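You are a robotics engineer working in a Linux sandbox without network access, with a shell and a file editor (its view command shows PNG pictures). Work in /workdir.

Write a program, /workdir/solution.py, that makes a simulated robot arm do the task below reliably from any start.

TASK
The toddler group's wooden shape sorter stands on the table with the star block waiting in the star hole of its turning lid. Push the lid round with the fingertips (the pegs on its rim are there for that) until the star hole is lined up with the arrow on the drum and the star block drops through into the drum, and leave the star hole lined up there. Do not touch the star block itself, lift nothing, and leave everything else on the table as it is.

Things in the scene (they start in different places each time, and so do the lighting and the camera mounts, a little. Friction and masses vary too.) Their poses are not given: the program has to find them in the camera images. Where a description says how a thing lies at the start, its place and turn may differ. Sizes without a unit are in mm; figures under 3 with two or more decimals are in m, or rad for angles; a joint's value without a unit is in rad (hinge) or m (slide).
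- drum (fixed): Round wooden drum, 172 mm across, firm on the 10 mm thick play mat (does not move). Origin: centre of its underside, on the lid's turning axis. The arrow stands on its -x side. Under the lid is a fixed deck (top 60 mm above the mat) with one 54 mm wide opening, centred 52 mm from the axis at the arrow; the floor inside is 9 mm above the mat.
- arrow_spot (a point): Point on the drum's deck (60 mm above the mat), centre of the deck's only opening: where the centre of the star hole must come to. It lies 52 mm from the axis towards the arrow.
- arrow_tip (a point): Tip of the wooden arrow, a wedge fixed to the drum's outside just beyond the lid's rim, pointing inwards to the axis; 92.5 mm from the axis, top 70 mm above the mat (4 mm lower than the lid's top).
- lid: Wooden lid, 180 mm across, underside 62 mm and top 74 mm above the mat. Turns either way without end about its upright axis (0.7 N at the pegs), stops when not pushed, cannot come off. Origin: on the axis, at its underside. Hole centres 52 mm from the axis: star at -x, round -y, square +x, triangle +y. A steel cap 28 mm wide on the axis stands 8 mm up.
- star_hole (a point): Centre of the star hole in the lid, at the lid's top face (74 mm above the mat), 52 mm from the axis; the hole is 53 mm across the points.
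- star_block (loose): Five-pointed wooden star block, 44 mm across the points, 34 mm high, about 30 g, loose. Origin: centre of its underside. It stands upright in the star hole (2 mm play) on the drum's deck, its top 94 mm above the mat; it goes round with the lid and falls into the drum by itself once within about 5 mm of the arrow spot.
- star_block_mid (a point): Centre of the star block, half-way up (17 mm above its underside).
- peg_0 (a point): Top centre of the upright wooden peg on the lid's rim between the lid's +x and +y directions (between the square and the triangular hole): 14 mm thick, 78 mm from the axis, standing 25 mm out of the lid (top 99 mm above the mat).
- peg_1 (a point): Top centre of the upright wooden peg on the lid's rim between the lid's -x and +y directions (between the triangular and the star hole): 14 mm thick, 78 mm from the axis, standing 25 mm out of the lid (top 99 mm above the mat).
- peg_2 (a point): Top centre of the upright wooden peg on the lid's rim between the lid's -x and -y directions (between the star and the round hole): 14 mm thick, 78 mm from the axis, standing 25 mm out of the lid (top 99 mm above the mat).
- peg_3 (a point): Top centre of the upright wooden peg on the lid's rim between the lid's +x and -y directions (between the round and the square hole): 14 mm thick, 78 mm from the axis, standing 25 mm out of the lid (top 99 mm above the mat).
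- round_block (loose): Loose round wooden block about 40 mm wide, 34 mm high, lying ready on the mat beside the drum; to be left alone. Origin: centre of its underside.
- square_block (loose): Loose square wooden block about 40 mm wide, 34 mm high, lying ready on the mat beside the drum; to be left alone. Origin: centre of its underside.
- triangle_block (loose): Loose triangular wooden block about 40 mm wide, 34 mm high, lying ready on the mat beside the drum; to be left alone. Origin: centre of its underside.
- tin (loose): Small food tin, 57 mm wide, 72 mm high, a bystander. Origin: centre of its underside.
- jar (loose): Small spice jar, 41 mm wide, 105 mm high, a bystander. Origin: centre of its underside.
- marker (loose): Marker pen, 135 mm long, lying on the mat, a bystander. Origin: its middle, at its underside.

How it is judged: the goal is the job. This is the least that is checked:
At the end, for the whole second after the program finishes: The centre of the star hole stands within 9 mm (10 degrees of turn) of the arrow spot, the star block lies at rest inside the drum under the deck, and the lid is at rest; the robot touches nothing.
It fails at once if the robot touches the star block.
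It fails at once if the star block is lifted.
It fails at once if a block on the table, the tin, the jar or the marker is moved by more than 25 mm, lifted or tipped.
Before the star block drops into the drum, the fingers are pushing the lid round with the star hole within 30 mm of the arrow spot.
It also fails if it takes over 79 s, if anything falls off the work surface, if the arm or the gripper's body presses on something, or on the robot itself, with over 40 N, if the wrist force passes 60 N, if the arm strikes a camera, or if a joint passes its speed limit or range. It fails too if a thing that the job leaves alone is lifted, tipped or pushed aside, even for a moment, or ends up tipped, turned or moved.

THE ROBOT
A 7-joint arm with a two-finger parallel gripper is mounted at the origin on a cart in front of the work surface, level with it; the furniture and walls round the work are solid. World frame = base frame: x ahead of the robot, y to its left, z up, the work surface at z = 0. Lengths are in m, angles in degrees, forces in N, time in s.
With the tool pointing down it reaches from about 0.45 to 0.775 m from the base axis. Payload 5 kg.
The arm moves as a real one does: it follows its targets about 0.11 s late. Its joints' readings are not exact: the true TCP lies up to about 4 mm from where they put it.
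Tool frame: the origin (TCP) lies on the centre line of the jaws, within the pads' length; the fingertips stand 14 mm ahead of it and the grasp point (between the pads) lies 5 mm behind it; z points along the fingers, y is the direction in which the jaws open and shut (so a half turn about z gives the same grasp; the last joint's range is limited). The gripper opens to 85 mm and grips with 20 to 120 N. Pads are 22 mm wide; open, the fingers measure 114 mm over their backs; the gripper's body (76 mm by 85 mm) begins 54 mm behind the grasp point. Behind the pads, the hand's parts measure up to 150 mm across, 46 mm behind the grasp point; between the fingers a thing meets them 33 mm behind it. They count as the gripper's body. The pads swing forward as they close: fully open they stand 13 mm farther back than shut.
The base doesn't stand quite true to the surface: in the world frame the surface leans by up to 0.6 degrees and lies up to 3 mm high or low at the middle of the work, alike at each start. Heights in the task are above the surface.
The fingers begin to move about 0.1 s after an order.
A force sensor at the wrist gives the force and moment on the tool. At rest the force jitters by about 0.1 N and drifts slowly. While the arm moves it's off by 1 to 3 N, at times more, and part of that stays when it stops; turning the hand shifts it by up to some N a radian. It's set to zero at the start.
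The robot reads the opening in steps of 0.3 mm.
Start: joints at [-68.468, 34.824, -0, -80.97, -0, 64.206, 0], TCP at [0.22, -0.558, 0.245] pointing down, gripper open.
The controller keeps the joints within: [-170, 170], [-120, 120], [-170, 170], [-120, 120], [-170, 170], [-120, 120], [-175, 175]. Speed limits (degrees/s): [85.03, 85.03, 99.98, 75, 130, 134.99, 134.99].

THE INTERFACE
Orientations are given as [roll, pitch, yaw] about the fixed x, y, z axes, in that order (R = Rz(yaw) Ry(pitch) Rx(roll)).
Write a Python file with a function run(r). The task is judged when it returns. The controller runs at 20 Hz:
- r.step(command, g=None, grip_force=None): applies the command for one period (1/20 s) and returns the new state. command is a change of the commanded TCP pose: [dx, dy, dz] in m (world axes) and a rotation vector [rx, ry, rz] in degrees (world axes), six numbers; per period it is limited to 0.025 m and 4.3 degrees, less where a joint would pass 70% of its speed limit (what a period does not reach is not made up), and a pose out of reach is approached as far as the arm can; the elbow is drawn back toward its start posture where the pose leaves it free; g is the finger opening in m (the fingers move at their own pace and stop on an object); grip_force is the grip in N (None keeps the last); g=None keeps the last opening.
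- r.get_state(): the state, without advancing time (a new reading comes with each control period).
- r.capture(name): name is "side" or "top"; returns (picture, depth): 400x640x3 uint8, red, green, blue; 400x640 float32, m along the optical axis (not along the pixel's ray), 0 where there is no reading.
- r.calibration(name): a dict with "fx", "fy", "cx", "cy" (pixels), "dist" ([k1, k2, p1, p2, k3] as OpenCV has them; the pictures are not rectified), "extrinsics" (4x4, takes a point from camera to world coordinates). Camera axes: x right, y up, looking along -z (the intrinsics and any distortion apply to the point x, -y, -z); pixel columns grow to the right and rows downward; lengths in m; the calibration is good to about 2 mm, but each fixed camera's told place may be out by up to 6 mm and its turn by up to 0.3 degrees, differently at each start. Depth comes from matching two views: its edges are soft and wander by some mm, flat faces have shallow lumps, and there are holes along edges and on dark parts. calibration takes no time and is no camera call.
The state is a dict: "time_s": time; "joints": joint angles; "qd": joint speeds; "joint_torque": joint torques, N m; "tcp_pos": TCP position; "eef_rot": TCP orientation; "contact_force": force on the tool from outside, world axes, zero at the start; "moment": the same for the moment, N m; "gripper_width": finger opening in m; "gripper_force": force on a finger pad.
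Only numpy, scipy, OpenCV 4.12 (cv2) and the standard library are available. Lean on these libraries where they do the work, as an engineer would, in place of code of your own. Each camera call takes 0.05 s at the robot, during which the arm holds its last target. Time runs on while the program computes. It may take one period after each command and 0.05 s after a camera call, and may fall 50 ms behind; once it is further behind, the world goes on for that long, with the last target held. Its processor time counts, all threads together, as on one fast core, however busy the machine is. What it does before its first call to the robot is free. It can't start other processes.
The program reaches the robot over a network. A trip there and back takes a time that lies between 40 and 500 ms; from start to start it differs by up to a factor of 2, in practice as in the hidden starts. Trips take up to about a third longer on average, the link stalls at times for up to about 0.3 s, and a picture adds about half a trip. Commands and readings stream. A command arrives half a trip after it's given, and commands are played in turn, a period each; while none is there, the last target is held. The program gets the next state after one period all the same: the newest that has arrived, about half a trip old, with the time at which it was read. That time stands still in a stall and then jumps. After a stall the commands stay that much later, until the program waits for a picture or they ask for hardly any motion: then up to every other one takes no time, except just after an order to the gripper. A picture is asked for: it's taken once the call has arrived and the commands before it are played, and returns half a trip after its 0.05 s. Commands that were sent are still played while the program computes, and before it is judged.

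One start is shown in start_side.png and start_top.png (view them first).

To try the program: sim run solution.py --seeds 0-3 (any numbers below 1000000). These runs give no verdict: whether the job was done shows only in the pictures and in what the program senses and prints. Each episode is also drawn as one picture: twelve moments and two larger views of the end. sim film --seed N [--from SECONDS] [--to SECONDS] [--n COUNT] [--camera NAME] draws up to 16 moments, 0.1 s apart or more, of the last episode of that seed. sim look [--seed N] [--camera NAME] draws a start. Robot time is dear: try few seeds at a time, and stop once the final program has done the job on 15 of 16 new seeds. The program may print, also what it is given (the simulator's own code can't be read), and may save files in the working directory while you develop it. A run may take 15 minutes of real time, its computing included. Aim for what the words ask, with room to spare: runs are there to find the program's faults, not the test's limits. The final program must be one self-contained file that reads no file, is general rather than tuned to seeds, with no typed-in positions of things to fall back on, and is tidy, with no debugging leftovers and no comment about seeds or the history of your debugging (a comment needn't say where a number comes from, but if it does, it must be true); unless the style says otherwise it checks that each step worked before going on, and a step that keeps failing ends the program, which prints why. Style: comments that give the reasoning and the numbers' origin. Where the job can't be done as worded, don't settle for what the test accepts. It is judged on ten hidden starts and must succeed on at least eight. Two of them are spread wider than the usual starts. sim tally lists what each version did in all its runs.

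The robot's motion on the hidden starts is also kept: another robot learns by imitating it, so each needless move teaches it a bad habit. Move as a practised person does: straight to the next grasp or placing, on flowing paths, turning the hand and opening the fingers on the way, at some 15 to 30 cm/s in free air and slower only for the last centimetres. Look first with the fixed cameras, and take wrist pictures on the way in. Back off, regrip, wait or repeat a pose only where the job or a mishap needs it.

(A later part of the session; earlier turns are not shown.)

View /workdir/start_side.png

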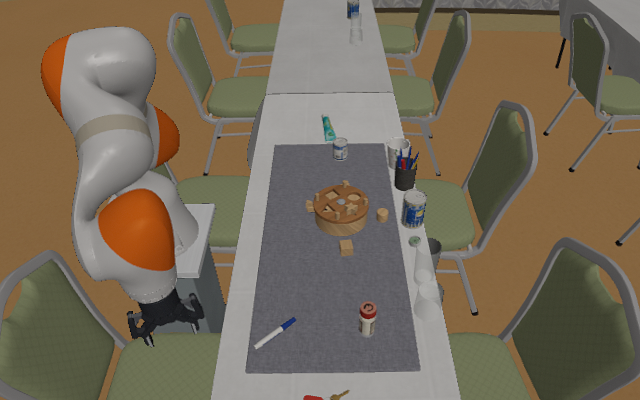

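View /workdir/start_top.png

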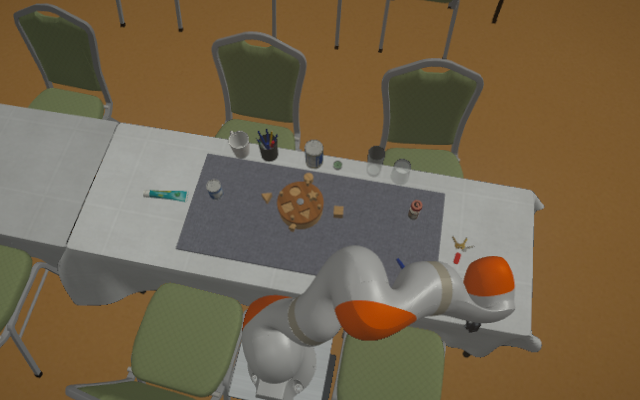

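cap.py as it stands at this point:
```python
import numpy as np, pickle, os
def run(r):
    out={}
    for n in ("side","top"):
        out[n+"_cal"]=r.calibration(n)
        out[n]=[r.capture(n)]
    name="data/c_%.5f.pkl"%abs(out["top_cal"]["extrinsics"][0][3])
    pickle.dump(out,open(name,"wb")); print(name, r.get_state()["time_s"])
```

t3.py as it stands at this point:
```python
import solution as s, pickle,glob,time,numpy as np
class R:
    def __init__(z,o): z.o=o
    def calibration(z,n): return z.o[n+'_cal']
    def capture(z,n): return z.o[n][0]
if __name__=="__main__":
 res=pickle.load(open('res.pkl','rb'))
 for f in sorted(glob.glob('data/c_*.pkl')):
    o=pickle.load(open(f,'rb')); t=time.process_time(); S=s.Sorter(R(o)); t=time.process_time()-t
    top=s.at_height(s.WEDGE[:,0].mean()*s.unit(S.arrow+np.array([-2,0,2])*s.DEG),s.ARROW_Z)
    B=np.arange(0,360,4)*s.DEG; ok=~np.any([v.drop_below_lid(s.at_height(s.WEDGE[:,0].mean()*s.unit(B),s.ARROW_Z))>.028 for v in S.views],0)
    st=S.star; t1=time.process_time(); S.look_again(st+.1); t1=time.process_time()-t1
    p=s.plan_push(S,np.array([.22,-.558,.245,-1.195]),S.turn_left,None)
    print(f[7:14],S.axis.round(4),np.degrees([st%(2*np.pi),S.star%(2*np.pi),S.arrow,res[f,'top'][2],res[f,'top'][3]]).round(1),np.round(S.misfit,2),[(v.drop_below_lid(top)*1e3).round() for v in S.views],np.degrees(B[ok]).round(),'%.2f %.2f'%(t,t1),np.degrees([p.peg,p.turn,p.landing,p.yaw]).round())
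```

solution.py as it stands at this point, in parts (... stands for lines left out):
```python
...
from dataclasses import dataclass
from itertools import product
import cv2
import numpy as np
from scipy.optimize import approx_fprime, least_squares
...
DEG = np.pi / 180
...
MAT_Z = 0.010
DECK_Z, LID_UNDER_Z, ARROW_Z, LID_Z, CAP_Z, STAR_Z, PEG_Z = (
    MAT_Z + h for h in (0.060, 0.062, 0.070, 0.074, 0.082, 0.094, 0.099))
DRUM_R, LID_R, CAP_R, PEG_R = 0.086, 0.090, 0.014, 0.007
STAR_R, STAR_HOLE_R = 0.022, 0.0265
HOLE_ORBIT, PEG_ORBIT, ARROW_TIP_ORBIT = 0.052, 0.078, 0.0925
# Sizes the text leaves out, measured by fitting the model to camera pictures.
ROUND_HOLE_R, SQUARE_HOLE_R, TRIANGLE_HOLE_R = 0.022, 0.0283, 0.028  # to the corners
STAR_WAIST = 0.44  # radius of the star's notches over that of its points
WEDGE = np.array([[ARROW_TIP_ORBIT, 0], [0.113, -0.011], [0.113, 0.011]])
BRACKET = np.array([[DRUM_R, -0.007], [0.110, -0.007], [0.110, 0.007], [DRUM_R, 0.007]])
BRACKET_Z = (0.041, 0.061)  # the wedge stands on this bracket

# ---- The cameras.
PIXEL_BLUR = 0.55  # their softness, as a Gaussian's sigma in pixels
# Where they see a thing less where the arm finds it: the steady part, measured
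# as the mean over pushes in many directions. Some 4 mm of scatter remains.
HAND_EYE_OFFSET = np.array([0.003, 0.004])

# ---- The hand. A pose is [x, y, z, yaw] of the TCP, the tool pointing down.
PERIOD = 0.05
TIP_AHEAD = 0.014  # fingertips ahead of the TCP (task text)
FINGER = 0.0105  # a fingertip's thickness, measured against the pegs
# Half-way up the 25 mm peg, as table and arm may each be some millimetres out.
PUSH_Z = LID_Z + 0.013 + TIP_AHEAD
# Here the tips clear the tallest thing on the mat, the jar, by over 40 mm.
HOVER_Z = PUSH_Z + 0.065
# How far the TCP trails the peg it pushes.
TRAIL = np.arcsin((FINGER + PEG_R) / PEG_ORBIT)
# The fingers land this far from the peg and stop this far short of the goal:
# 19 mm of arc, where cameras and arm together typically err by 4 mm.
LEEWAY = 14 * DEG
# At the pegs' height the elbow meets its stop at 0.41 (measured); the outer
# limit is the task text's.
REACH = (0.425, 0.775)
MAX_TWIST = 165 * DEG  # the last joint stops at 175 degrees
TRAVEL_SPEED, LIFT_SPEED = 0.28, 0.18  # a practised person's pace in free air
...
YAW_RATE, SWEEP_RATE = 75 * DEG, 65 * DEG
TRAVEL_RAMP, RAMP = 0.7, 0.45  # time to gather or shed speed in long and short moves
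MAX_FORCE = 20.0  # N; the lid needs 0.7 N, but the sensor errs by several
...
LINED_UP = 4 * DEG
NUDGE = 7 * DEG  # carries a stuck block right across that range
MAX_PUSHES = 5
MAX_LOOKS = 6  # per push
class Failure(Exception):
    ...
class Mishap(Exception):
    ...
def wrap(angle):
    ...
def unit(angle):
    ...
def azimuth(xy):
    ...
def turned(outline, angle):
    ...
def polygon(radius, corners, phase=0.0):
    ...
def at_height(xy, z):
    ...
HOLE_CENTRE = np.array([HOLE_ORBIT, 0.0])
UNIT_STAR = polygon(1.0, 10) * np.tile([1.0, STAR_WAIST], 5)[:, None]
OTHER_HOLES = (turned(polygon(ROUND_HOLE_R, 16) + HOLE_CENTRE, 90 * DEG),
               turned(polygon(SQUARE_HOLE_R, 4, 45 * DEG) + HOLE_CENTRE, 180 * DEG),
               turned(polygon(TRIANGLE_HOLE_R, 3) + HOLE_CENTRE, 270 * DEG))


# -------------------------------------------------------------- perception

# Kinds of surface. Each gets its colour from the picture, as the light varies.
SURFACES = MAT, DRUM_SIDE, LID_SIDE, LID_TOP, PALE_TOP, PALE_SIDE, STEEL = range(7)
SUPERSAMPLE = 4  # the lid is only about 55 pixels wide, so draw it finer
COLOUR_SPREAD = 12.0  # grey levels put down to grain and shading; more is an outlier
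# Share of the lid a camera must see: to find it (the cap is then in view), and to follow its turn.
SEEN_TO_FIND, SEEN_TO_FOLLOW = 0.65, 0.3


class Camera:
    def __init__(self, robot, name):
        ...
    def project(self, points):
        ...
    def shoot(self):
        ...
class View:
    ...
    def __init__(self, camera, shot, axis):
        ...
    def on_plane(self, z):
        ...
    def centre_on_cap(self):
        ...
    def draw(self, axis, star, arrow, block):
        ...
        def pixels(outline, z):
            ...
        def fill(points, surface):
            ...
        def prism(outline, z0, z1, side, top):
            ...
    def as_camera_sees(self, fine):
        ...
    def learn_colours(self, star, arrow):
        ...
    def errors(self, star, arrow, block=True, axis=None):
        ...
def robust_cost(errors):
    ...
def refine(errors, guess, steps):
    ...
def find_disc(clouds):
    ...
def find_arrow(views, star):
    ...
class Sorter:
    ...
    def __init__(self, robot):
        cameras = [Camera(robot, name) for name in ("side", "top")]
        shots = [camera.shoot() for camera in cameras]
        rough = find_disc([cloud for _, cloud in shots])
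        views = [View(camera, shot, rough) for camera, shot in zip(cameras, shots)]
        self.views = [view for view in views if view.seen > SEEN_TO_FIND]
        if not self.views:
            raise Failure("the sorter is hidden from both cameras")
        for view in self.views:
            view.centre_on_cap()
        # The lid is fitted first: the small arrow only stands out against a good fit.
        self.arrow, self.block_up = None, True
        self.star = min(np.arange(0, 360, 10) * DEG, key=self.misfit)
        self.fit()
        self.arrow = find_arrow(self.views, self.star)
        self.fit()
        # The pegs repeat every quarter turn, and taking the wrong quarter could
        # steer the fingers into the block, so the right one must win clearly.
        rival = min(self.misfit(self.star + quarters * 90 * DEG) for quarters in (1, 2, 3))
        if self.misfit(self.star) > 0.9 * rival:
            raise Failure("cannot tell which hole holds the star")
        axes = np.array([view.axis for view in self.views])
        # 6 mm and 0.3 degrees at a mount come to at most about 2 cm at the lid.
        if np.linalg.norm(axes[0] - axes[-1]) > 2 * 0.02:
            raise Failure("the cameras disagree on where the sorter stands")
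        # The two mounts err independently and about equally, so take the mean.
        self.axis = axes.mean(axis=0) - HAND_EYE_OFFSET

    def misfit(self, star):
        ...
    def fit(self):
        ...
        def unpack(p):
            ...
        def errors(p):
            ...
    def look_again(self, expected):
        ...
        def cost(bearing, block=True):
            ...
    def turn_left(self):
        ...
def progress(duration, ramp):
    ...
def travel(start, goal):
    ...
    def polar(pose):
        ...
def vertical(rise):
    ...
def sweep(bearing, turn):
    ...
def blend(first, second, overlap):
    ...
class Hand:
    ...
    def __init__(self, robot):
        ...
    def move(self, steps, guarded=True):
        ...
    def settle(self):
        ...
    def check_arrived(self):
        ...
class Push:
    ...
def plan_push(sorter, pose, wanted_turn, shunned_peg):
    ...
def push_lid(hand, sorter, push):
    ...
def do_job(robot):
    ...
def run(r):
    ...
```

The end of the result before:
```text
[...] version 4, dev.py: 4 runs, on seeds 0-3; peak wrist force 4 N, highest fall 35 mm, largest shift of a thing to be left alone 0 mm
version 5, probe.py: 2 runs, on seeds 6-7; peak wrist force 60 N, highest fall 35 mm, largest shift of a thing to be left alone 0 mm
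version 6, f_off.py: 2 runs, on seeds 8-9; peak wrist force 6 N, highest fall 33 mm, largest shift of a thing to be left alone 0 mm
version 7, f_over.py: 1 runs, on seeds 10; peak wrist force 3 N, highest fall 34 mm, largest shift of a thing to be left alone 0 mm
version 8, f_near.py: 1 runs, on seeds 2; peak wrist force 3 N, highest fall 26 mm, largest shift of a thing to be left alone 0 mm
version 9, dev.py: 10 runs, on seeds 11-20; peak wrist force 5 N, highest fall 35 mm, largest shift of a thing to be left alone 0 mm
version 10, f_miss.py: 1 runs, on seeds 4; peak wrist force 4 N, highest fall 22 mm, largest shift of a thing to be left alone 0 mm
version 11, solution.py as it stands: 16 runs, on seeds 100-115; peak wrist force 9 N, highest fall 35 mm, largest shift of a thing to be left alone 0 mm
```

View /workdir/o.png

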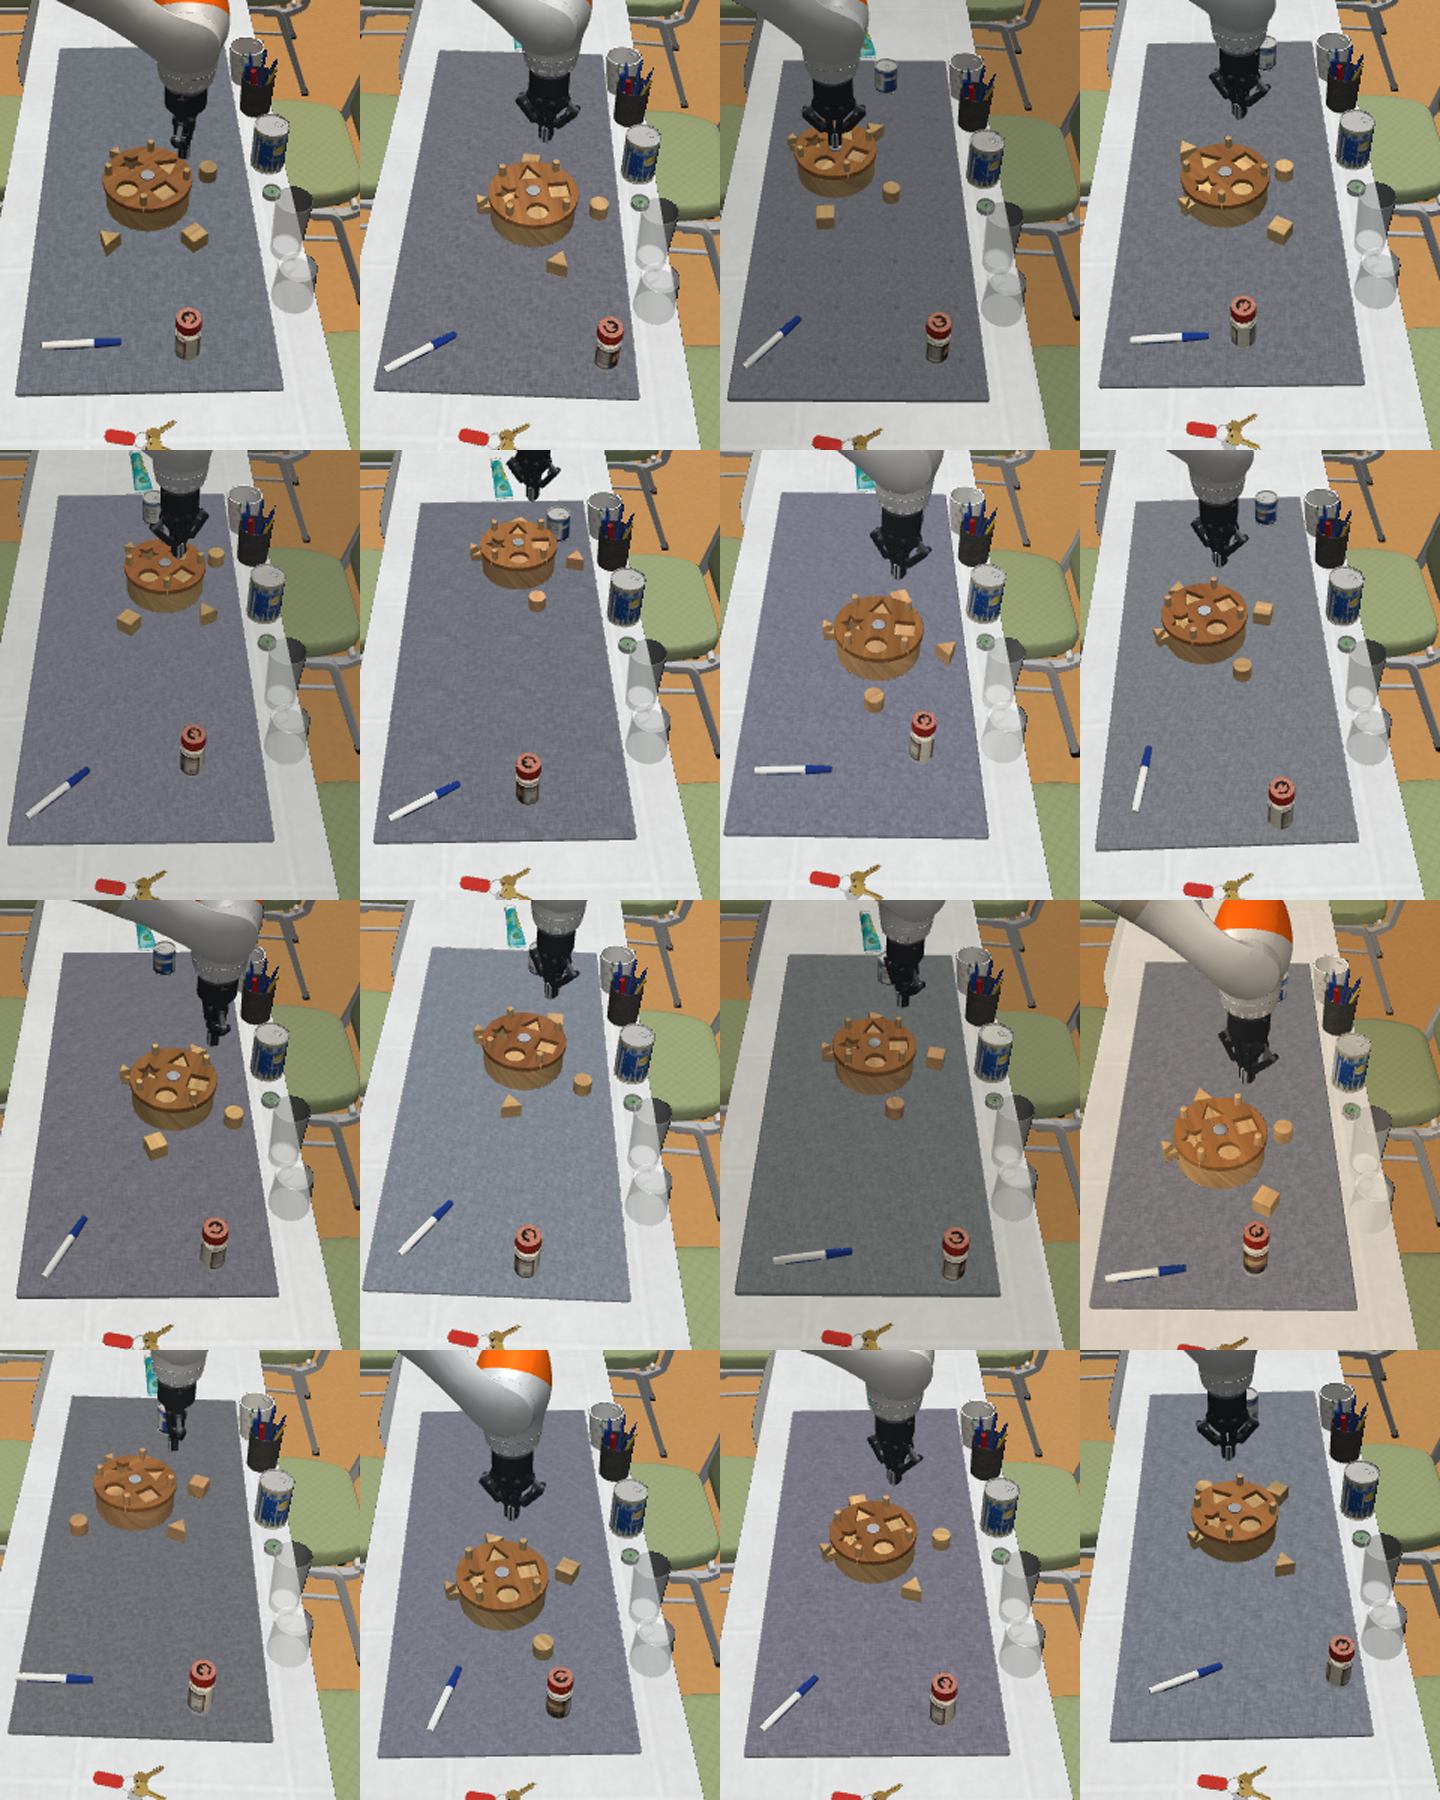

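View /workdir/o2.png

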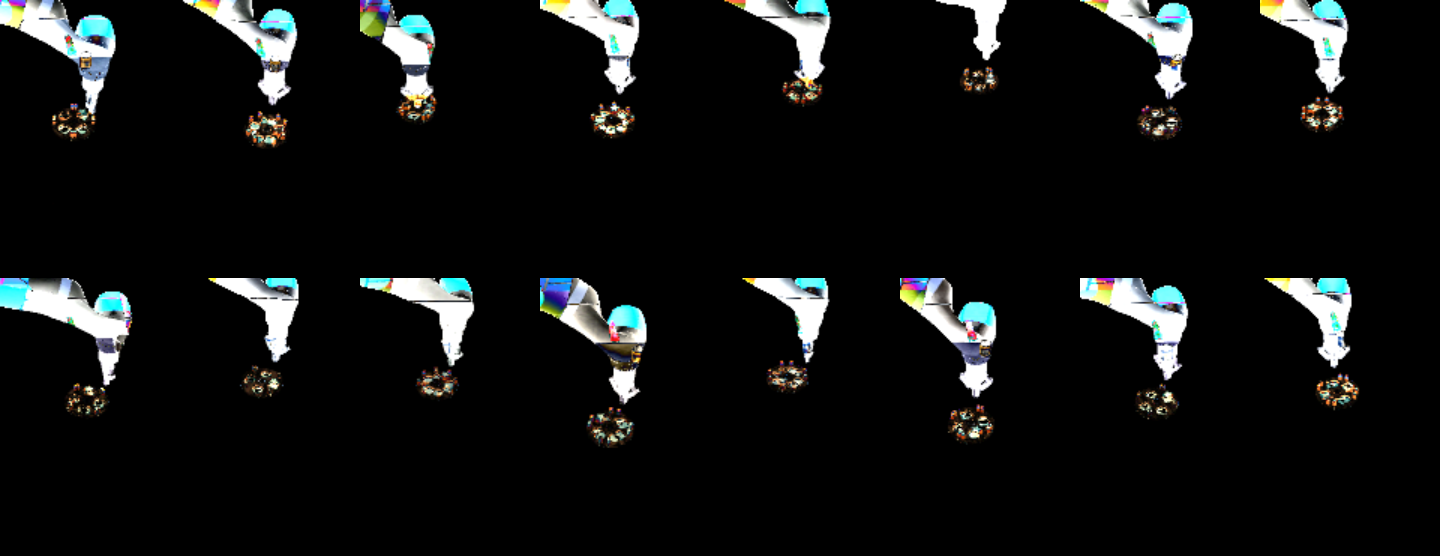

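```bash
cd /workdir; cat solution.py wrap.txt > dev.py; cat >> dev.py <<'E'
_job=do_job
def do_job(r):
    S0=[]; _i=Sorter.__init__
    def ini(s,rr): _i(s,rr); S0.append(s)
    Sorter.__init__=ini; _job(r); S=S0[0]; h=Hand(r)
    h.move(travel(h.pose,np.array([*(.6*unit(-1.19)),.245,h.pose[3]-1.]))); h.settle()
    t=[]
    for w in S.views:
        shot=w.camera.shoot(); v=View(w.camera,shot,w.axis); big=cv2.resize(v.picture[...,::-1].astype(np.uint8),None,fx=8,fy=8,interpolation=cv2.INTER_CUBIC)
        H=shot[1][v.corner[1]:,v.corner[0]:,2][:v.shape[0],:v.shape[1]]; xy=v.on_plane(LID_Z)-v.axis; lid=np.nanmedian(H[np.linalg.norm(xy,axis=2)<LID_R])
        print(w.camera.name,'depth in star/round/square/triangle hole',[round(1e3*(lid-np.nanmin(H[np.linalg.norm(xy-HOLE_ORBIT*unit(S.star+k*np.pi/2),axis=2)<.008]))) for k in range(4)])
        t.append(cv2.resize(big,(600,570)))
    cv2.imwrite("end_%.3f.png"%S.axis[0],np.hstack(t))
E
sim run dev.py --seeds 103,111 | grep -v drawn; python3 - <<'E'
import pickle,glob,numpy as np,cv2,os
cv2.imwrite('o.png',np.vstack([cv2.imread(f) for f in glob.glob('end_*.png')]))
for f in glob.glob('logs/*.pkl'):
    L=pickle.load(open(f,'rb')); S=[s for c,s in L['states']]; F=np.array([s['contact_force'] for s in S]); j=np.linalg.norm(np.diff(F,axis=0),axis=1)
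    print(f,'looks at',[round(x[2]['time_s'],2) for x in L['shots']]); k=j.argmax()
    for i in range(k-4,k+6): print('  %.2f'%S[i]['time_s'],F[i].round(1),S[i]['tcp_pos'].round(3),S[i]['eef_rot'][2].round(1))
    print('  yaw at look',L['shots'][2][2]['eef_rot'][2].round(1))
E
```

View /workdir/o.png

View /workdir/pics/part_0_103.png

```text
seed 103: ran (14.16 s, 1.05 s of it while the program computed)
  peaks (forces smoothed over 0.04 s; joint_speed as a share of its limit): {'wrist_N': 9.12, 'joint_speed': 0.38}
  printed:
    turning the lid by 140 degrees
    5.8 degrees to go
    the star hole is 0.8 degrees from the arrow, the block has dropped
    side depth in star/round/square/triangle hole [56, 16, 18, 14]
    top depth in star/round/square/triangle hole [49, 15, 20, 16]
    done
    logs/0.26470.pkl maxF 9.0
seed 111: ran (12.45 s, 1.13 s of it while the program computed)
  peaks (forces smoothed over 0.04 s; joint_speed as a share of its limit): {'wrist_N': 4.44, 'joint_speed': 0.36}
  printed:
    turning the lid by 65 degrees
    15.5 degrees to go
    the star hole is -1.0 degrees from the arrow, the block has dropped
    side depth in star/round/square/triangle hole [43, 10, 13, 13]
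    top depth in star/round/square/triangle hole [58, 23, 27, 14]
    done
    logs/0.24564.pkl maxF 6.5
2 run
logs/0.24564.pkl looks at [0.22, 0.42, 5.82, 7.61, 10.9, 11.08]
  9.42 [-0.6  0.7  0.2] [ 0.447 -0.406  0.213] 18.3
  9.46 [-1.   0.6 -0.2] [ 0.439 -0.414  0.214] 17.2
  9.46 [-1.   0.6 -0.2] [ 0.439 -0.414  0.214] 17.2
  9.57 [-1.8  0.2 -0.7] [ 0.416 -0.436  0.218] 14.1
  9.62 [-5.1 -4.   0.4] [ 0.409 -0.443  0.219] 13.2
  9.66 [ 0.3  2.3 -0.9] [ 0.405 -0.447  0.22 ] 12.6
  9.72 [ 1.1  3.4 -0. ] [ 0.397 -0.453  0.221] 11.7
  9.77 [0.1 2.  0.8] [ 0.388 -0.461  0.222] 10.5
  9.82 [0.4 0.9 0.3] [ 0.378 -0.469  0.224] 9.2
  9.85 [ 0.3  0.9 -0.1] [ 0.371 -0.475  0.225] 8.3
  yaw at look 36.6
logs/0.26470.pkl looks at [0.26, 0.55, 7.2, 8.84, 12.55, 12.8]
  5.12 [-7.3  2.4  3.2] [ 0.593 -0.123  0.111] -45.9
  5.17 [-6.   1.7  3.6] [ 0.596 -0.12   0.111] -42.7
  5.22 [-7.4  3.5  3.7] [ 0.598 -0.117  0.111] -39.5
  5.28 [-8.   1.8  3.7] [ 0.601 -0.113  0.111] -35.8
  5.32 [-8.1  1.8  3.7] [ 0.603 -0.11   0.111] -33.2
  5.38 [-2.4  0.3  1.6] [ 0.606 -0.106  0.111] -29.4
  5.42 [-1.8  0.6  0.8] [ 0.608 -0.103  0.111] -26.8
  5.47 [-2.3 -0.7  1.2] [ 0.61  -0.098  0.111] -23.1
  5.52 [-2.3 -0.7  1.2] [ 0.612 -0.095  0.111] -20.4
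  5.58 [-2.5 -1.1  0.8] [ 0.613 -0.09   0.111] -16.7
  yaw at look 59.0
```

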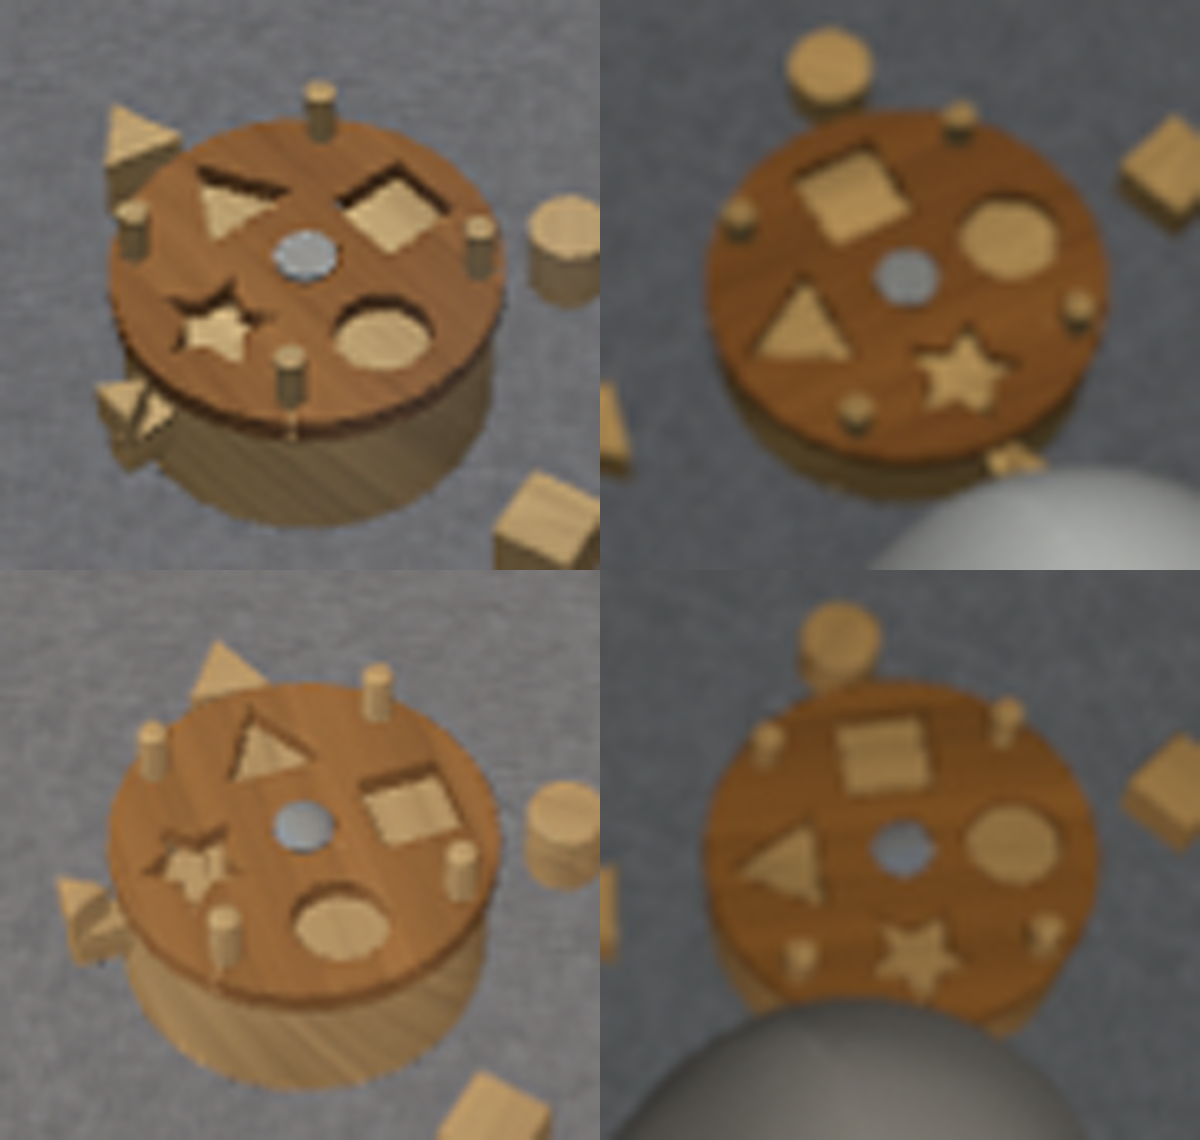

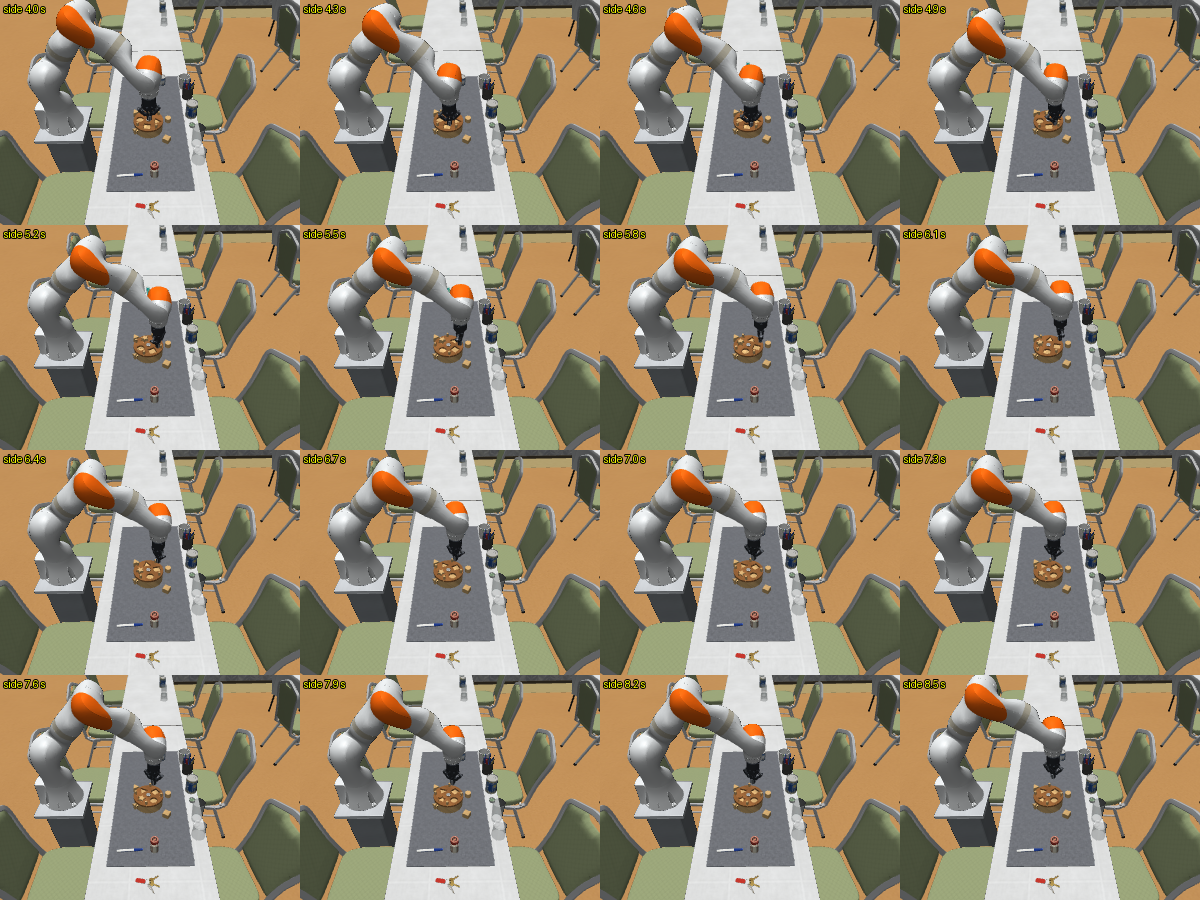

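```bash
cd /workdir; rm -f end_*.png; mkdir -p data0; mv data/* data0/; sim run cap.py --seeds 100-115 | grep -o 'data/c_.*pkl' > order.txt; OMP_NUM_THREADS=1 python3 - <<'E'
from t3 import *
left=[21.5,14.8,11.5,5.8,4.4,11.2,12.4,12.7,13.5,12.0,15.1,15.5,11.1,14.0,9.9,15.7]; D=[]
for f,l in zip(open('order.txt').read().split(),left):
    o=pickle.load(open(f,'rb')); S=s.Sorter(R(o)); p=s.plan_push(S,np.array([.22,-.558,.245,-1.195]),S.turn_left,None)
    tan=np.sign(p.turn)*s.unit(p.landing+p.turn+np.pi/2); lead=np.radians(14-l)*78
    raw=lead+1e3*s.HAND_EYE_OFFSET@tan; D.append([10.5+raw,*tan,(S.views[0].axis-S.views[1].axis)@tan*500,lead]); print(round(np.degrees(p.turn)),np.round(D[-1],2),np.round((S.views[0].axis-S.views[1].axis)*1e3))
D=np.array(D); print('rms with offset %.2f without %.2f'%(np.sqrt((D[:,4]**2).mean()),np.sqrt(((D[:,0]-10.5)**2).mean())),'std',D[:,4].std(),D[:,0].std())
old=np.array([[12.671,.007,1,-5.77],[9.446,-.32,.947,-2.01],[10.507,.033,.999,1.23],[6.473,.618,-.786,-2.39],[20.223,.577,.817,-5.08],[10.41,.738,-.675,-5.95],[10.535,-.921,-.391,.59],[6.28,.357,-.934,-.2],[17.834,-.834,.551,-4.7],[20.799,.545,.839,.77],[12.851,.984,.178,.68],[15.109,.61,.792,-1.44],[15.853,.988,-.156,2.49],[13.618,.842,.54,-.47],[5.29,-.728,.686,5.21],[3.271,-.883,-.469,.73],[20.117,.295,.955,1.89]])
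for nm,X in(('new',D[:,:4]),('all',np.vstack([D[:,:4],old]))):
  for cols in([],[1,2],[1,2,3]):
    A=np.c_[np.ones(len(X)),X[:,cols]]; k=np.linalg.lstsq(A,X[:,0],rcond=None)[0]; r=np.sqrt(((A@k-X[:,0])**2).sum()/(len(X)-len(k))); print(nm,cols,k.round(2),'+-',(r*np.sqrt(np.diag(np.linalg.inv(A.T@A)))).round(2),'rms %.2f'%r)
E
```

```text
80 [  5.28   0.56   0.83   1.74 -10.21] [0. 4.]
-146 [11.91  0.99 -0.12 -1.26 -1.09] [-3. -8.]
163 [16.48  0.99 -0.1  -3.53  3.4 ] [-10. -24.]
140 [21.15 -0.86  0.51  1.8  11.16] [-8. -6.]
-159 [19.01 -0.87 -0.48 -2.56 13.07] [ 7. -2.]
-190 [15.99  0.96 -0.3  -0.58  3.81] [ -6. -14.]
-104 [13.94  0.93 -0.38  1.65  2.18] [ 3. -2.]
60 [12.95 -0.71  0.7  -0.39  1.77] [-0. -1.]
83 [15.12 -0.02  1.    5.02  0.68] [10. 10.]
-181 [13.16  0.79 -0.61 -4.82  2.72] [ 0. 16.]
130 [11.87 -0.31  0.95 -5.4  -1.5 ] [15. -6.]
65 [ 9.88 -0.6   0.8   0.99 -2.04] [9. 9.]
-122 [11.46  0.28 -0.96  7.99  3.95] [ -6. -18.]
-99 [13.11  1.   -0.09 -4.02  0.  ] [ -9. -10.]
177 [17.11 -0.66  0.75  1.89  5.58] [ 8. 12.]
-158 [12.32  0.95  0.32  2.92 -2.31] [ 7. -4.]
rms with offset 5.60 without 4.90 std 5.246904495628307 3.625145250762529
new [] [13.8] +- [0.94] rms 3.74
new [1, 2] [14.79 -2.59 -2.48] +- [1.   1.32 1.61] rms 3.48
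new [1, 2, 3] [14.82 -2.68 -2.48 -0.15] +- [1.02 1.37 1.65 0.25] rms 3.57
all [] [13.09] +- [0.81] rms 4.66
all [1, 2] [12.4   0.99  2.15] +- [0.9  1.18 1.27] rms 4.58
all [1, 2, 3] [12.35  0.9   2.15 -0.17] +- [0.91 1.2  1.28 0.24] rms 4.62
```

```bash
cd /workdir; python3 - <<'E'
s=open('solution.py').read()
def rep(a,b):
    global s
    assert s.count(a)==1,a
    s=s.replace(a,b)
a=s.index('\n# ---- The cameras.'); b=s.index('\n# ---- The hand.')
s=s[:a]+s[b:]
rep("SUPERSAMPLE = 4 ","PIXEL_BLUR = 0.55  # the cameras' softness, as a Gaussian's sigma in pixels\nSUPERSAMPLE = 4 ")
rep(" - HAND_EYE_OFFSET","")
rep("FINGER = 0.0105  # a fingertip's thickness, measured against the pegs","FINGER = 0.013  # from the TCP to the peg it pushes, measured as a mean over many pushes")
rep("typically err by 4 mm","typically err by 5 mm")
rep("# How far the TCP trails the peg it pushes.","# The same as an angle: how far the TCP trails the peg's centre.")
rep('''FINGER = 0.013  # from the TCP to the peg it pushes, measured as a mean over many pushes
''','')
rep("# The same as an angle:","FINGER = 0.013  # from the TCP to the peg it pushes, measured as a mean over many pushes\n# The same as an angle:")
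open('solution.py','w').write(s)
E
sed -n 24,66p solution.py; sim run solution.py --seeds 200-207 | grep -v -e printed -e drawn; sim run solution.py --seeds 208-215 | grep -v -e printed -e drawn; sim tally | tail -1
python3 - <<'E'
import cv2,glob,numpy as np
t=[cv2.resize(cv2.imread(glob.glob('/workdir/pics/film_*_%d.png'%k)[0])[810:1010,820:1020],(420,420),interpolation=cv2.INTER_CUBIC) for k in range(200,216)]
cv2.imwrite('/workdir/o.png',np.vstack([np.hstack(t[i:i+4]) for i in range(0,16,4)]))
E
```

View /workdir/o.png

```text

# ---- The sorter: sizes from the task text, heights with the mat added.
MAT_Z = 0.010
DECK_Z, LID_UNDER_Z, ARROW_Z, LID_Z, CAP_Z, STAR_Z, PEG_Z = (
    MAT_Z + h for h in (0.060, 0.062, 0.070, 0.074, 0.082, 0.094, 0.099))
DRUM_R, LID_R, CAP_R, PEG_R = 0.086, 0.090, 0.014, 0.007
STAR_R, STAR_HOLE_R = 0.022, 0.0265
HOLE_ORBIT, PEG_ORBIT, ARROW_TIP_ORBIT = 0.052, 0.078, 0.0925
# Sizes the text leaves out, measured by fitting the model to camera pictures.
ROUND_HOLE_R, SQUARE_HOLE_R, TRIANGLE_HOLE_R = 0.022, 0.0283, 0.028  # to the corners
STAR_WAIST = 0.44  # radius of the star's notches over that of its points
WEDGE = np.array([[ARROW_TIP_ORBIT, 0], [0.113, -0.011], [0.113, 0.011]])
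BRACKET = np.array([[DRUM_R, -0.007], [0.110, -0.007], [0.110, 0.007], [DRUM_R, 0.007]])
BRACKET_Z = (0.041, 0.061)  # the wedge stands on this bracket

# ---- The hand. A pose is [x, y, z, yaw] of the TCP, the tool pointing down.
PERIOD = 0.05
TIP_AHEAD = 0.014  # fingertips ahead of the TCP (task text)
# Half-way up the 25 mm peg, as table and arm may each be some millimetres out.
PUSH_Z = LID_Z + 0.013 + TIP_AHEAD
# Here the tips clear the tallest thing on the mat, the jar, by over 40 mm.
HOVER_Z = PUSH_Z + 0.065
FINGER = 0.013  # from the TCP to the peg it pushes, measured as a mean over many pushes
# The same as an angle: how far the TCP trails the peg's centre.
TRAIL = np.arcsin((FINGER + PEG_R) / PEG_ORBIT)
# The fingers land this far from the peg and stop this far short of the goal:
# 19 mm of arc, where cameras and arm together typically err by 5 mm.
LEEWAY = 14 * DEG
# At the pegs' height the elbow meets its stop at 0.41 (measured); the outer
# limit is the task text's.
REACH = (0.425, 0.775)
MAX_TWIST = 165 * DEG  # the last joint stops at 175 degrees
TRAVEL_SPEED, LIFT_SPEED = 0.28, 0.18  # a practised person's pace in free air
# Under the controller's 86 degrees/s, since what it clips from a command is
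# lost. At the pegs SWEEP_RATE is 9 cm/s.
YAW_RATE, SWEEP_RATE = 75 * DEG, 65 * DEG
TRAVEL_RAMP, RAMP = 0.7, 0.45  # time to gather or shed speed in long and short moves
MAX_FORCE = 20.0  # N; the lid needs 0.7 N, but the sensor errs by several

# The block falls within 5 mm of the spot, which is 5.5 degrees of turn.
LINED_UP = 4 * DEG
NUDGE = 7 * DEG  # carries a stuck block right across that range
MAX_PUSHES = 5
seed 200: ran (11.78 s, 0.87 s of it while the program computed)
  peaks (forces smoothed over 0.04 s; joint_speed as a share of its limit): {'wrist_N': 3.87, 'joint_speed': 0.37}
    turning the lid by -149 degrees
    15.9 degrees to go
    the star hole is 0.0 degrees from the arrow, the block has dropped
    done
seed 201: ran (11.02 s, 0.96 s of it while the program computed)
  peaks (forces smoothed over 0.04 s; joint_speed as a share of its limit): {'wrist_N': 4.21, 'joint_speed': 0.43}
    turning the lid by 169 degrees
    8.0 degrees to go
    the star hole is 1.6 degrees from the arrow, the block has dropped
    done
seed 202: ran (9.91 s, 0.89 s of it while the program computed)
  peaks (forces smoothed over 0.04 s; joint_speed as a share of its limit): {'wrist_N': 2.74, 'joint_speed': 0.39}
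    turning the lid by 97 degrees
    12.4 degrees to go
    the star hole is 1.8 degrees from the arrow, the block has dropped
    done
seed 203: ran (11.31 s, 0.92 s of it while the program computed)
  peaks (forces smoothed over 0.04 s; joint_speed as a share of its limit): {'wrist_N': 4.68, 'joint_speed': 0.46}
    turning the lid by -165 degrees
    19.0 degrees to go
    the star hole is -1.0 degrees from the arrow, the block has dropped
    done
seed 204: ran (11.14 s, 0.82 s of it while the program computed)
  peaks (forces smoothed over 0.04 s; joint_speed as a share of its limit): {'wrist_N': 1.8, 'joint_speed': 0.43}
    turning the lid by -124 degrees
    14.0 degrees to go
    the star hole is 0.0 degrees from the arrow, the block has dropped
    done
seed 205: ran (10.04 s, 0.83 s of it while the program computed)
  peaks (forces smoothed over 0.04 s; joint_speed as a share of its limit): {'wrist_N': 4.55, 'joint_speed': 0.41}
    turning the lid by -81 degrees
    17.6 degrees to go
    the star hole is 0.0 degrees from the arrow, the block has dropped
    done
seed 206: ran (9.57 s, 0.86 s of it while the program computed)
  peaks (forces smoothed over 0.04 s; joint_speed as a share of its limit): {'wrist_N': 2.65, 'joint_speed': 0.38}
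    turning the lid by 92 degrees
    11.3 degrees to go
    the star hole is 0.0 degrees from the arrow, the block has dropped
    done
seed 207: ran (10.22 s, 0.89 s of it while the program computed)
  peaks (forces smoothed over 0.04 s; joint_speed as a share of its limit): {'wrist_N': 4.38, 'joint_speed': 0.45}
    turning the lid by -127 degrees
    19.4 degrees to go
    the star hole is 0.0 degrees from the arrow, the block has dropped
    done
8 run
seed 208: ran (9.85 s, 0.82 s of it while the program computed)
  peaks (forces smoothed over 0.04 s; joint_speed as a share of its limit): {'wrist_N': 1.99, 'joint_speed': 0.37}
    turning the lid by 71 degrees
    11.0 degrees to go
    the star hole is 0.9 degrees from the arrow, the block has dropped
    done
seed 209: ran (10.38 s, 0.78 s of it while the program computed)
  peaks (forces smoothed over 0.04 s; joint_speed as a share of its limit): {'wrist_N': 3.08, 'joint_speed': 0.48}
    turning the lid by 129 degrees
    13.1 degrees to go
    the star hole is 0.0 degrees from the arrow, the block has dropped
    done
seed 210: ran (10.67 s, 0.81 s of it while the program computed)
  peaks (forces smoothed over 0.04 s; joint_speed as a share of its limit): {'wrist_N': 3.12, 'joint_speed': 0.47}
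    turning the lid by -171 degrees
    14.9 degrees to go
    the star hole is 0.0 degrees from the arrow, the block has dropped
    done
seed 211: ran (11.2 s, 0.88 s of it while the program computed)
  peaks (forces smoothed over 0.04 s; joint_speed as a share of its limit): {'wrist_N': 5.14, 'joint_speed': 0.42}
    turning the lid by 165 degrees
    9.0 degrees to go
    the star hole is 0.2 degrees from the arrow, the block has dropped
    done
seed 212: ran (10.72 s, 0.85 s of it while the program computed)
  peaks (forces smoothed over 0.04 s; joint_speed as a share of its limit): {'wrist_N': 2.27, 'joint_speed': 0.4}
    turning the lid by 147 degrees
    16.5 degrees to go
    the star hole is -0.1 degrees from the arrow, the block has dropped
    done
seed 213: ran (9.98 s, 0.9 s of it while the program computed)
  peaks (forces smoothed over 0.04 s; joint_speed as a share of its limit): {'wrist_N': 2.78, 'joint_speed': 0.41}
    turning the lid by -78 degrees
    18.3 degrees to go
    the star hole is 0.0 degrees from the arrow, the block has dropped
    done
seed 214: ran (9.01 s, 0.94 s of it while the program computed)
  peaks (forces smoothed over 0.04 s; joint_speed as a share of its limit): {'wrist_N': 2.25, 'joint_speed': 0.43}
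    turning the lid by -62 degrees
    13.2 degrees to go
    the star hole is -0.2 degrees from the arrow, the block has dropped
    done
seed 215: ran (9.82 s, 0.94 s of it while the program computed)
  peaks (forces smoothed over 0.04 s; joint_speed as a share of its limit): {'wrist_N': 2.44, 'joint_speed': 0.38}
    turning the lid by 161 degrees
    11.5 degrees to go
    the star hole is 1.0 degrees from the arrow, the block has dropped
    done
8 run
version 13, solution.py as it stands: 16 runs, on seeds 200-215; peak wrist force 5 N, highest fall 36 mm, largest shift of a thing to be left alone 0 mm
```

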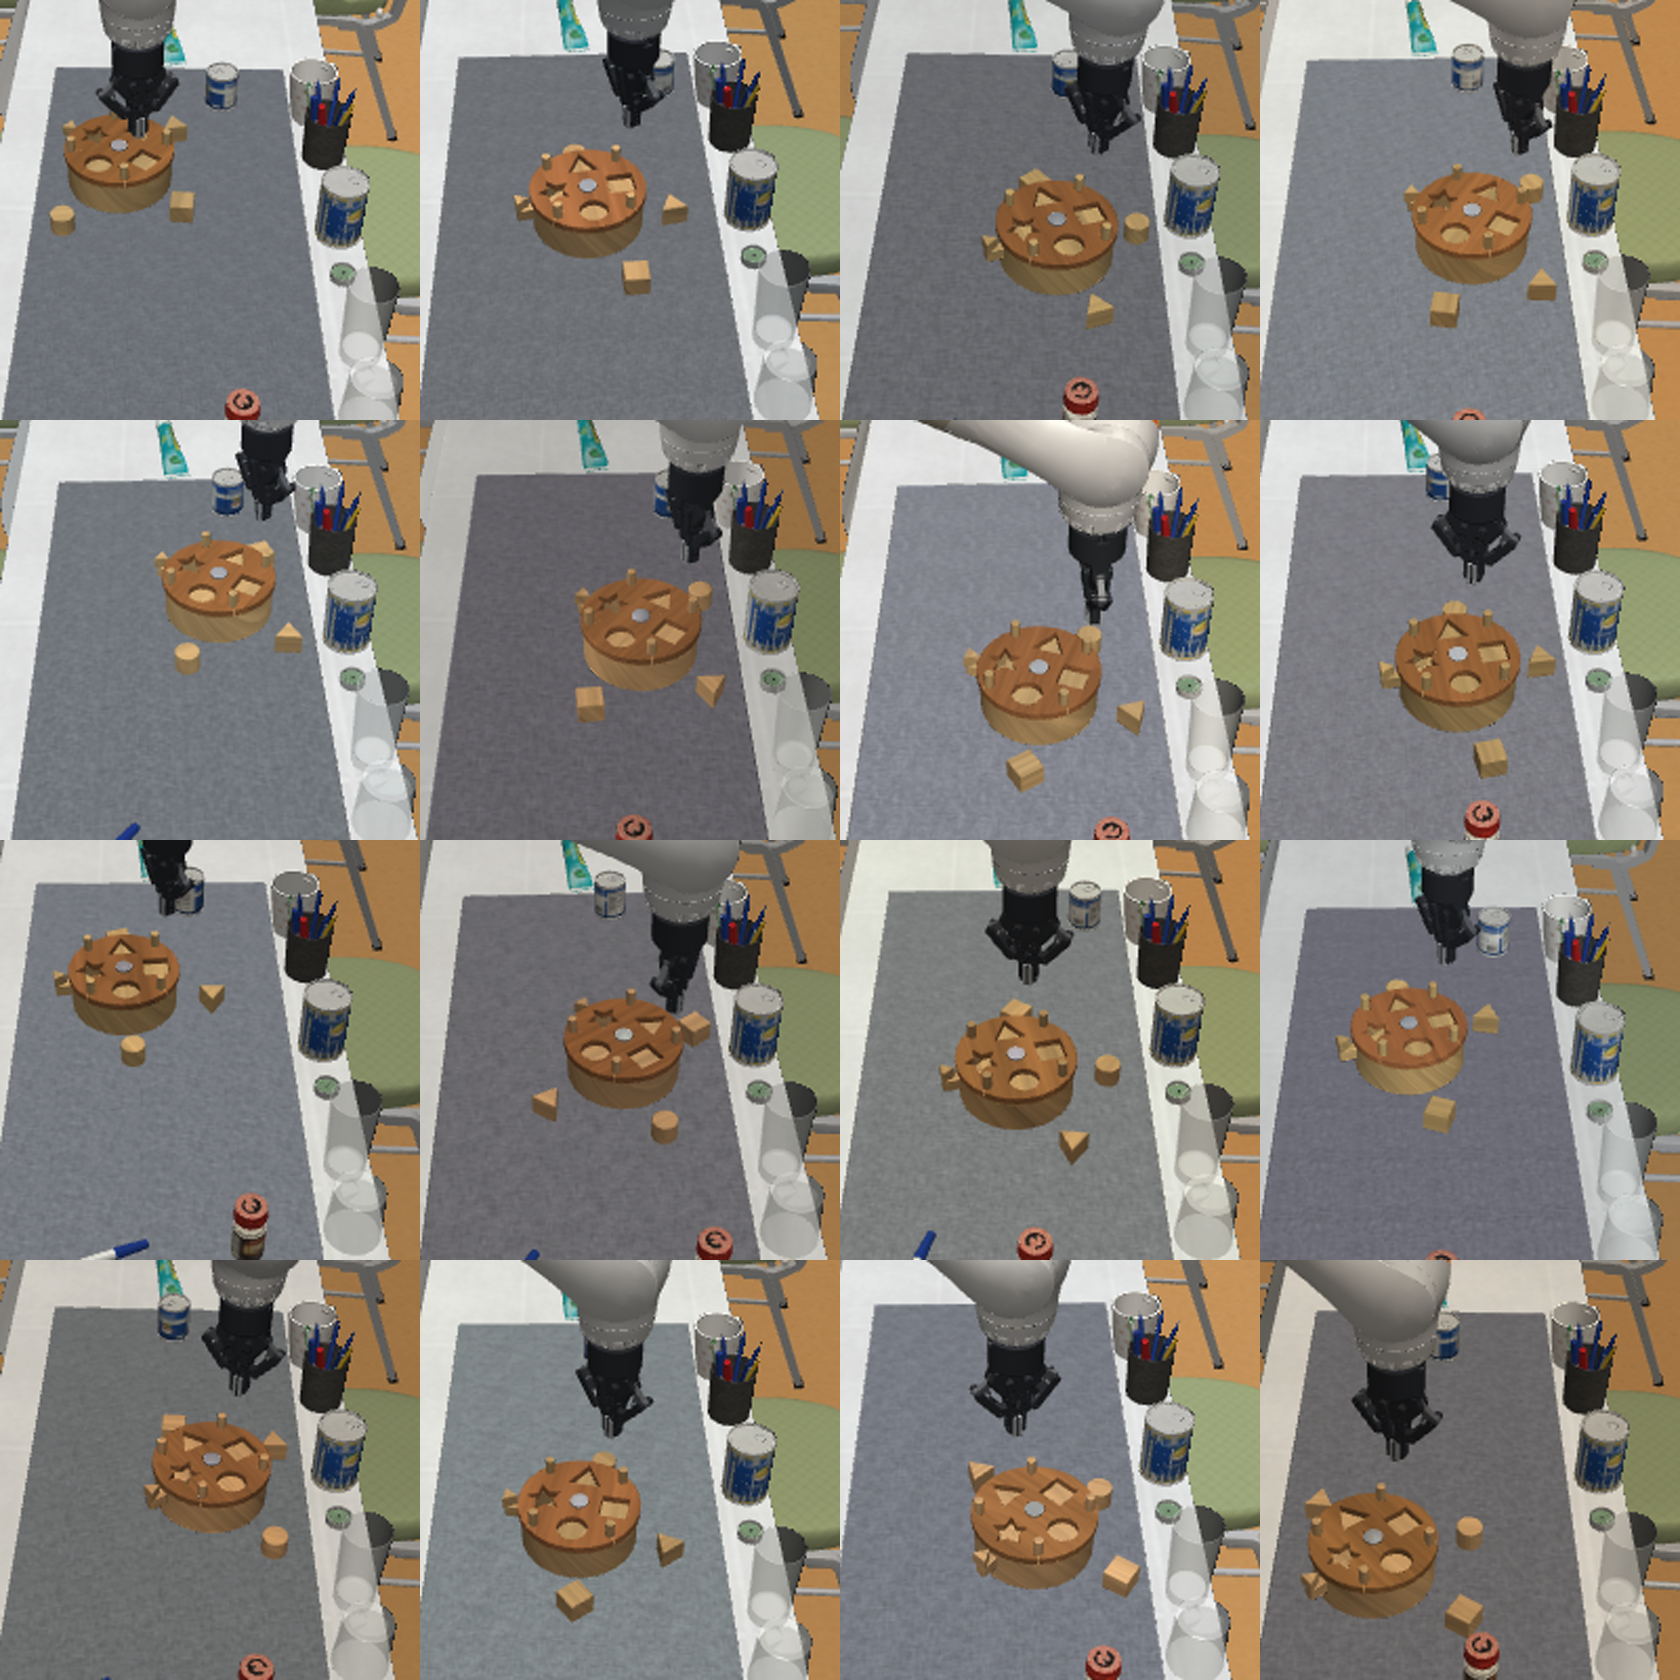

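```bash
cd /workdir; OMP_NUM_THREADS=1 python3 - <<'E'
import solution as s, pickle,glob,numpy as np
class R:
    def __init__(z,L): z.L=L; z.i=0
    def calibration(z,n): return z.L['cal'][n]
    def capture(z,n): z.i+=1; return z.L['shots'][z.i-1][1]
E=[]
for f in glob.glob('old/*.pkl')+glob.glob('logs/*.pkl'):
    L=pickle.load(open(f,'rb')); r=R(L); S=s.Sorter(r); o=[]
    for off in(0,-3.5,3.5):
        r.i=3; S.look_again(S.arrow+off*s.DEG); o.append(S.turn_left/s.DEG)
    r.i=3; w=S.views[0]; v=s.View(w.camera,w.camera.shoot(),w.axis); v.palette=w.palette
    B=np.arange(-10,10,.1); b=B[np.argmin([s.robust_cost(v.errors(S.arrow-x*s.DEG,S.arrow,False)) for x in B])]
    E.append(np.array(o)-b); print(np.round(o,2),round(b,1))
print('worst',np.abs(E).max().round(2))
E
mkdir -p dev && mv cap.py dev.py f_*.py m0.py per.py probe.py t?.py v.py v2.py wrap.txt order.txt res.pkl o.png o2.png data data0 logs old dev/; rm -rf __pycache__; ls; sim tally | tail -1
```

```text
[-1.06 -1.06 -0.91] -0.5
[-0.31 -0.24 -0.5 ] -0.5
[-0.31 -0.43 -0.9 ] -0.4
[0.05 0.11 0.21] 0.1
[-0.33 -0.35 -0.33] 0.3
[0.37 0.5  0.45] 0.5
[-0.5  -0.42 -0.5 ] -0.5
[-0.28 -0.29 -0.28] -0.3
[-0.08 -0.03 -0.05] -0.2
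[-1.38 -1.44 -1.48] -1.4
[3.32 3.5  3.67] 3.6
[1.64 1.44 1.5 ] 1.3
[0.92 0.54 0.68] 0.8
[0.96 1.21 1.18] 1.0
[-8.12 -8.3  -8.5 ] -8.1
[0.01 0.5  0.17] 0.5
[-1.   -0.85 -0.71] -0.5
[-0.99 -1.23 -1.4 ] -1.0
[0.78 0.66 0.68] 1.1
worst 0.65
dev
pics
solution.py
start_side.png
start_top.png
version 13, solution.py as it stands: 16 runs, on seeds 200-215; peak wrist force 5 N, highest fall 36 mm, largest shift of a thing to be left alone 0 mm
```

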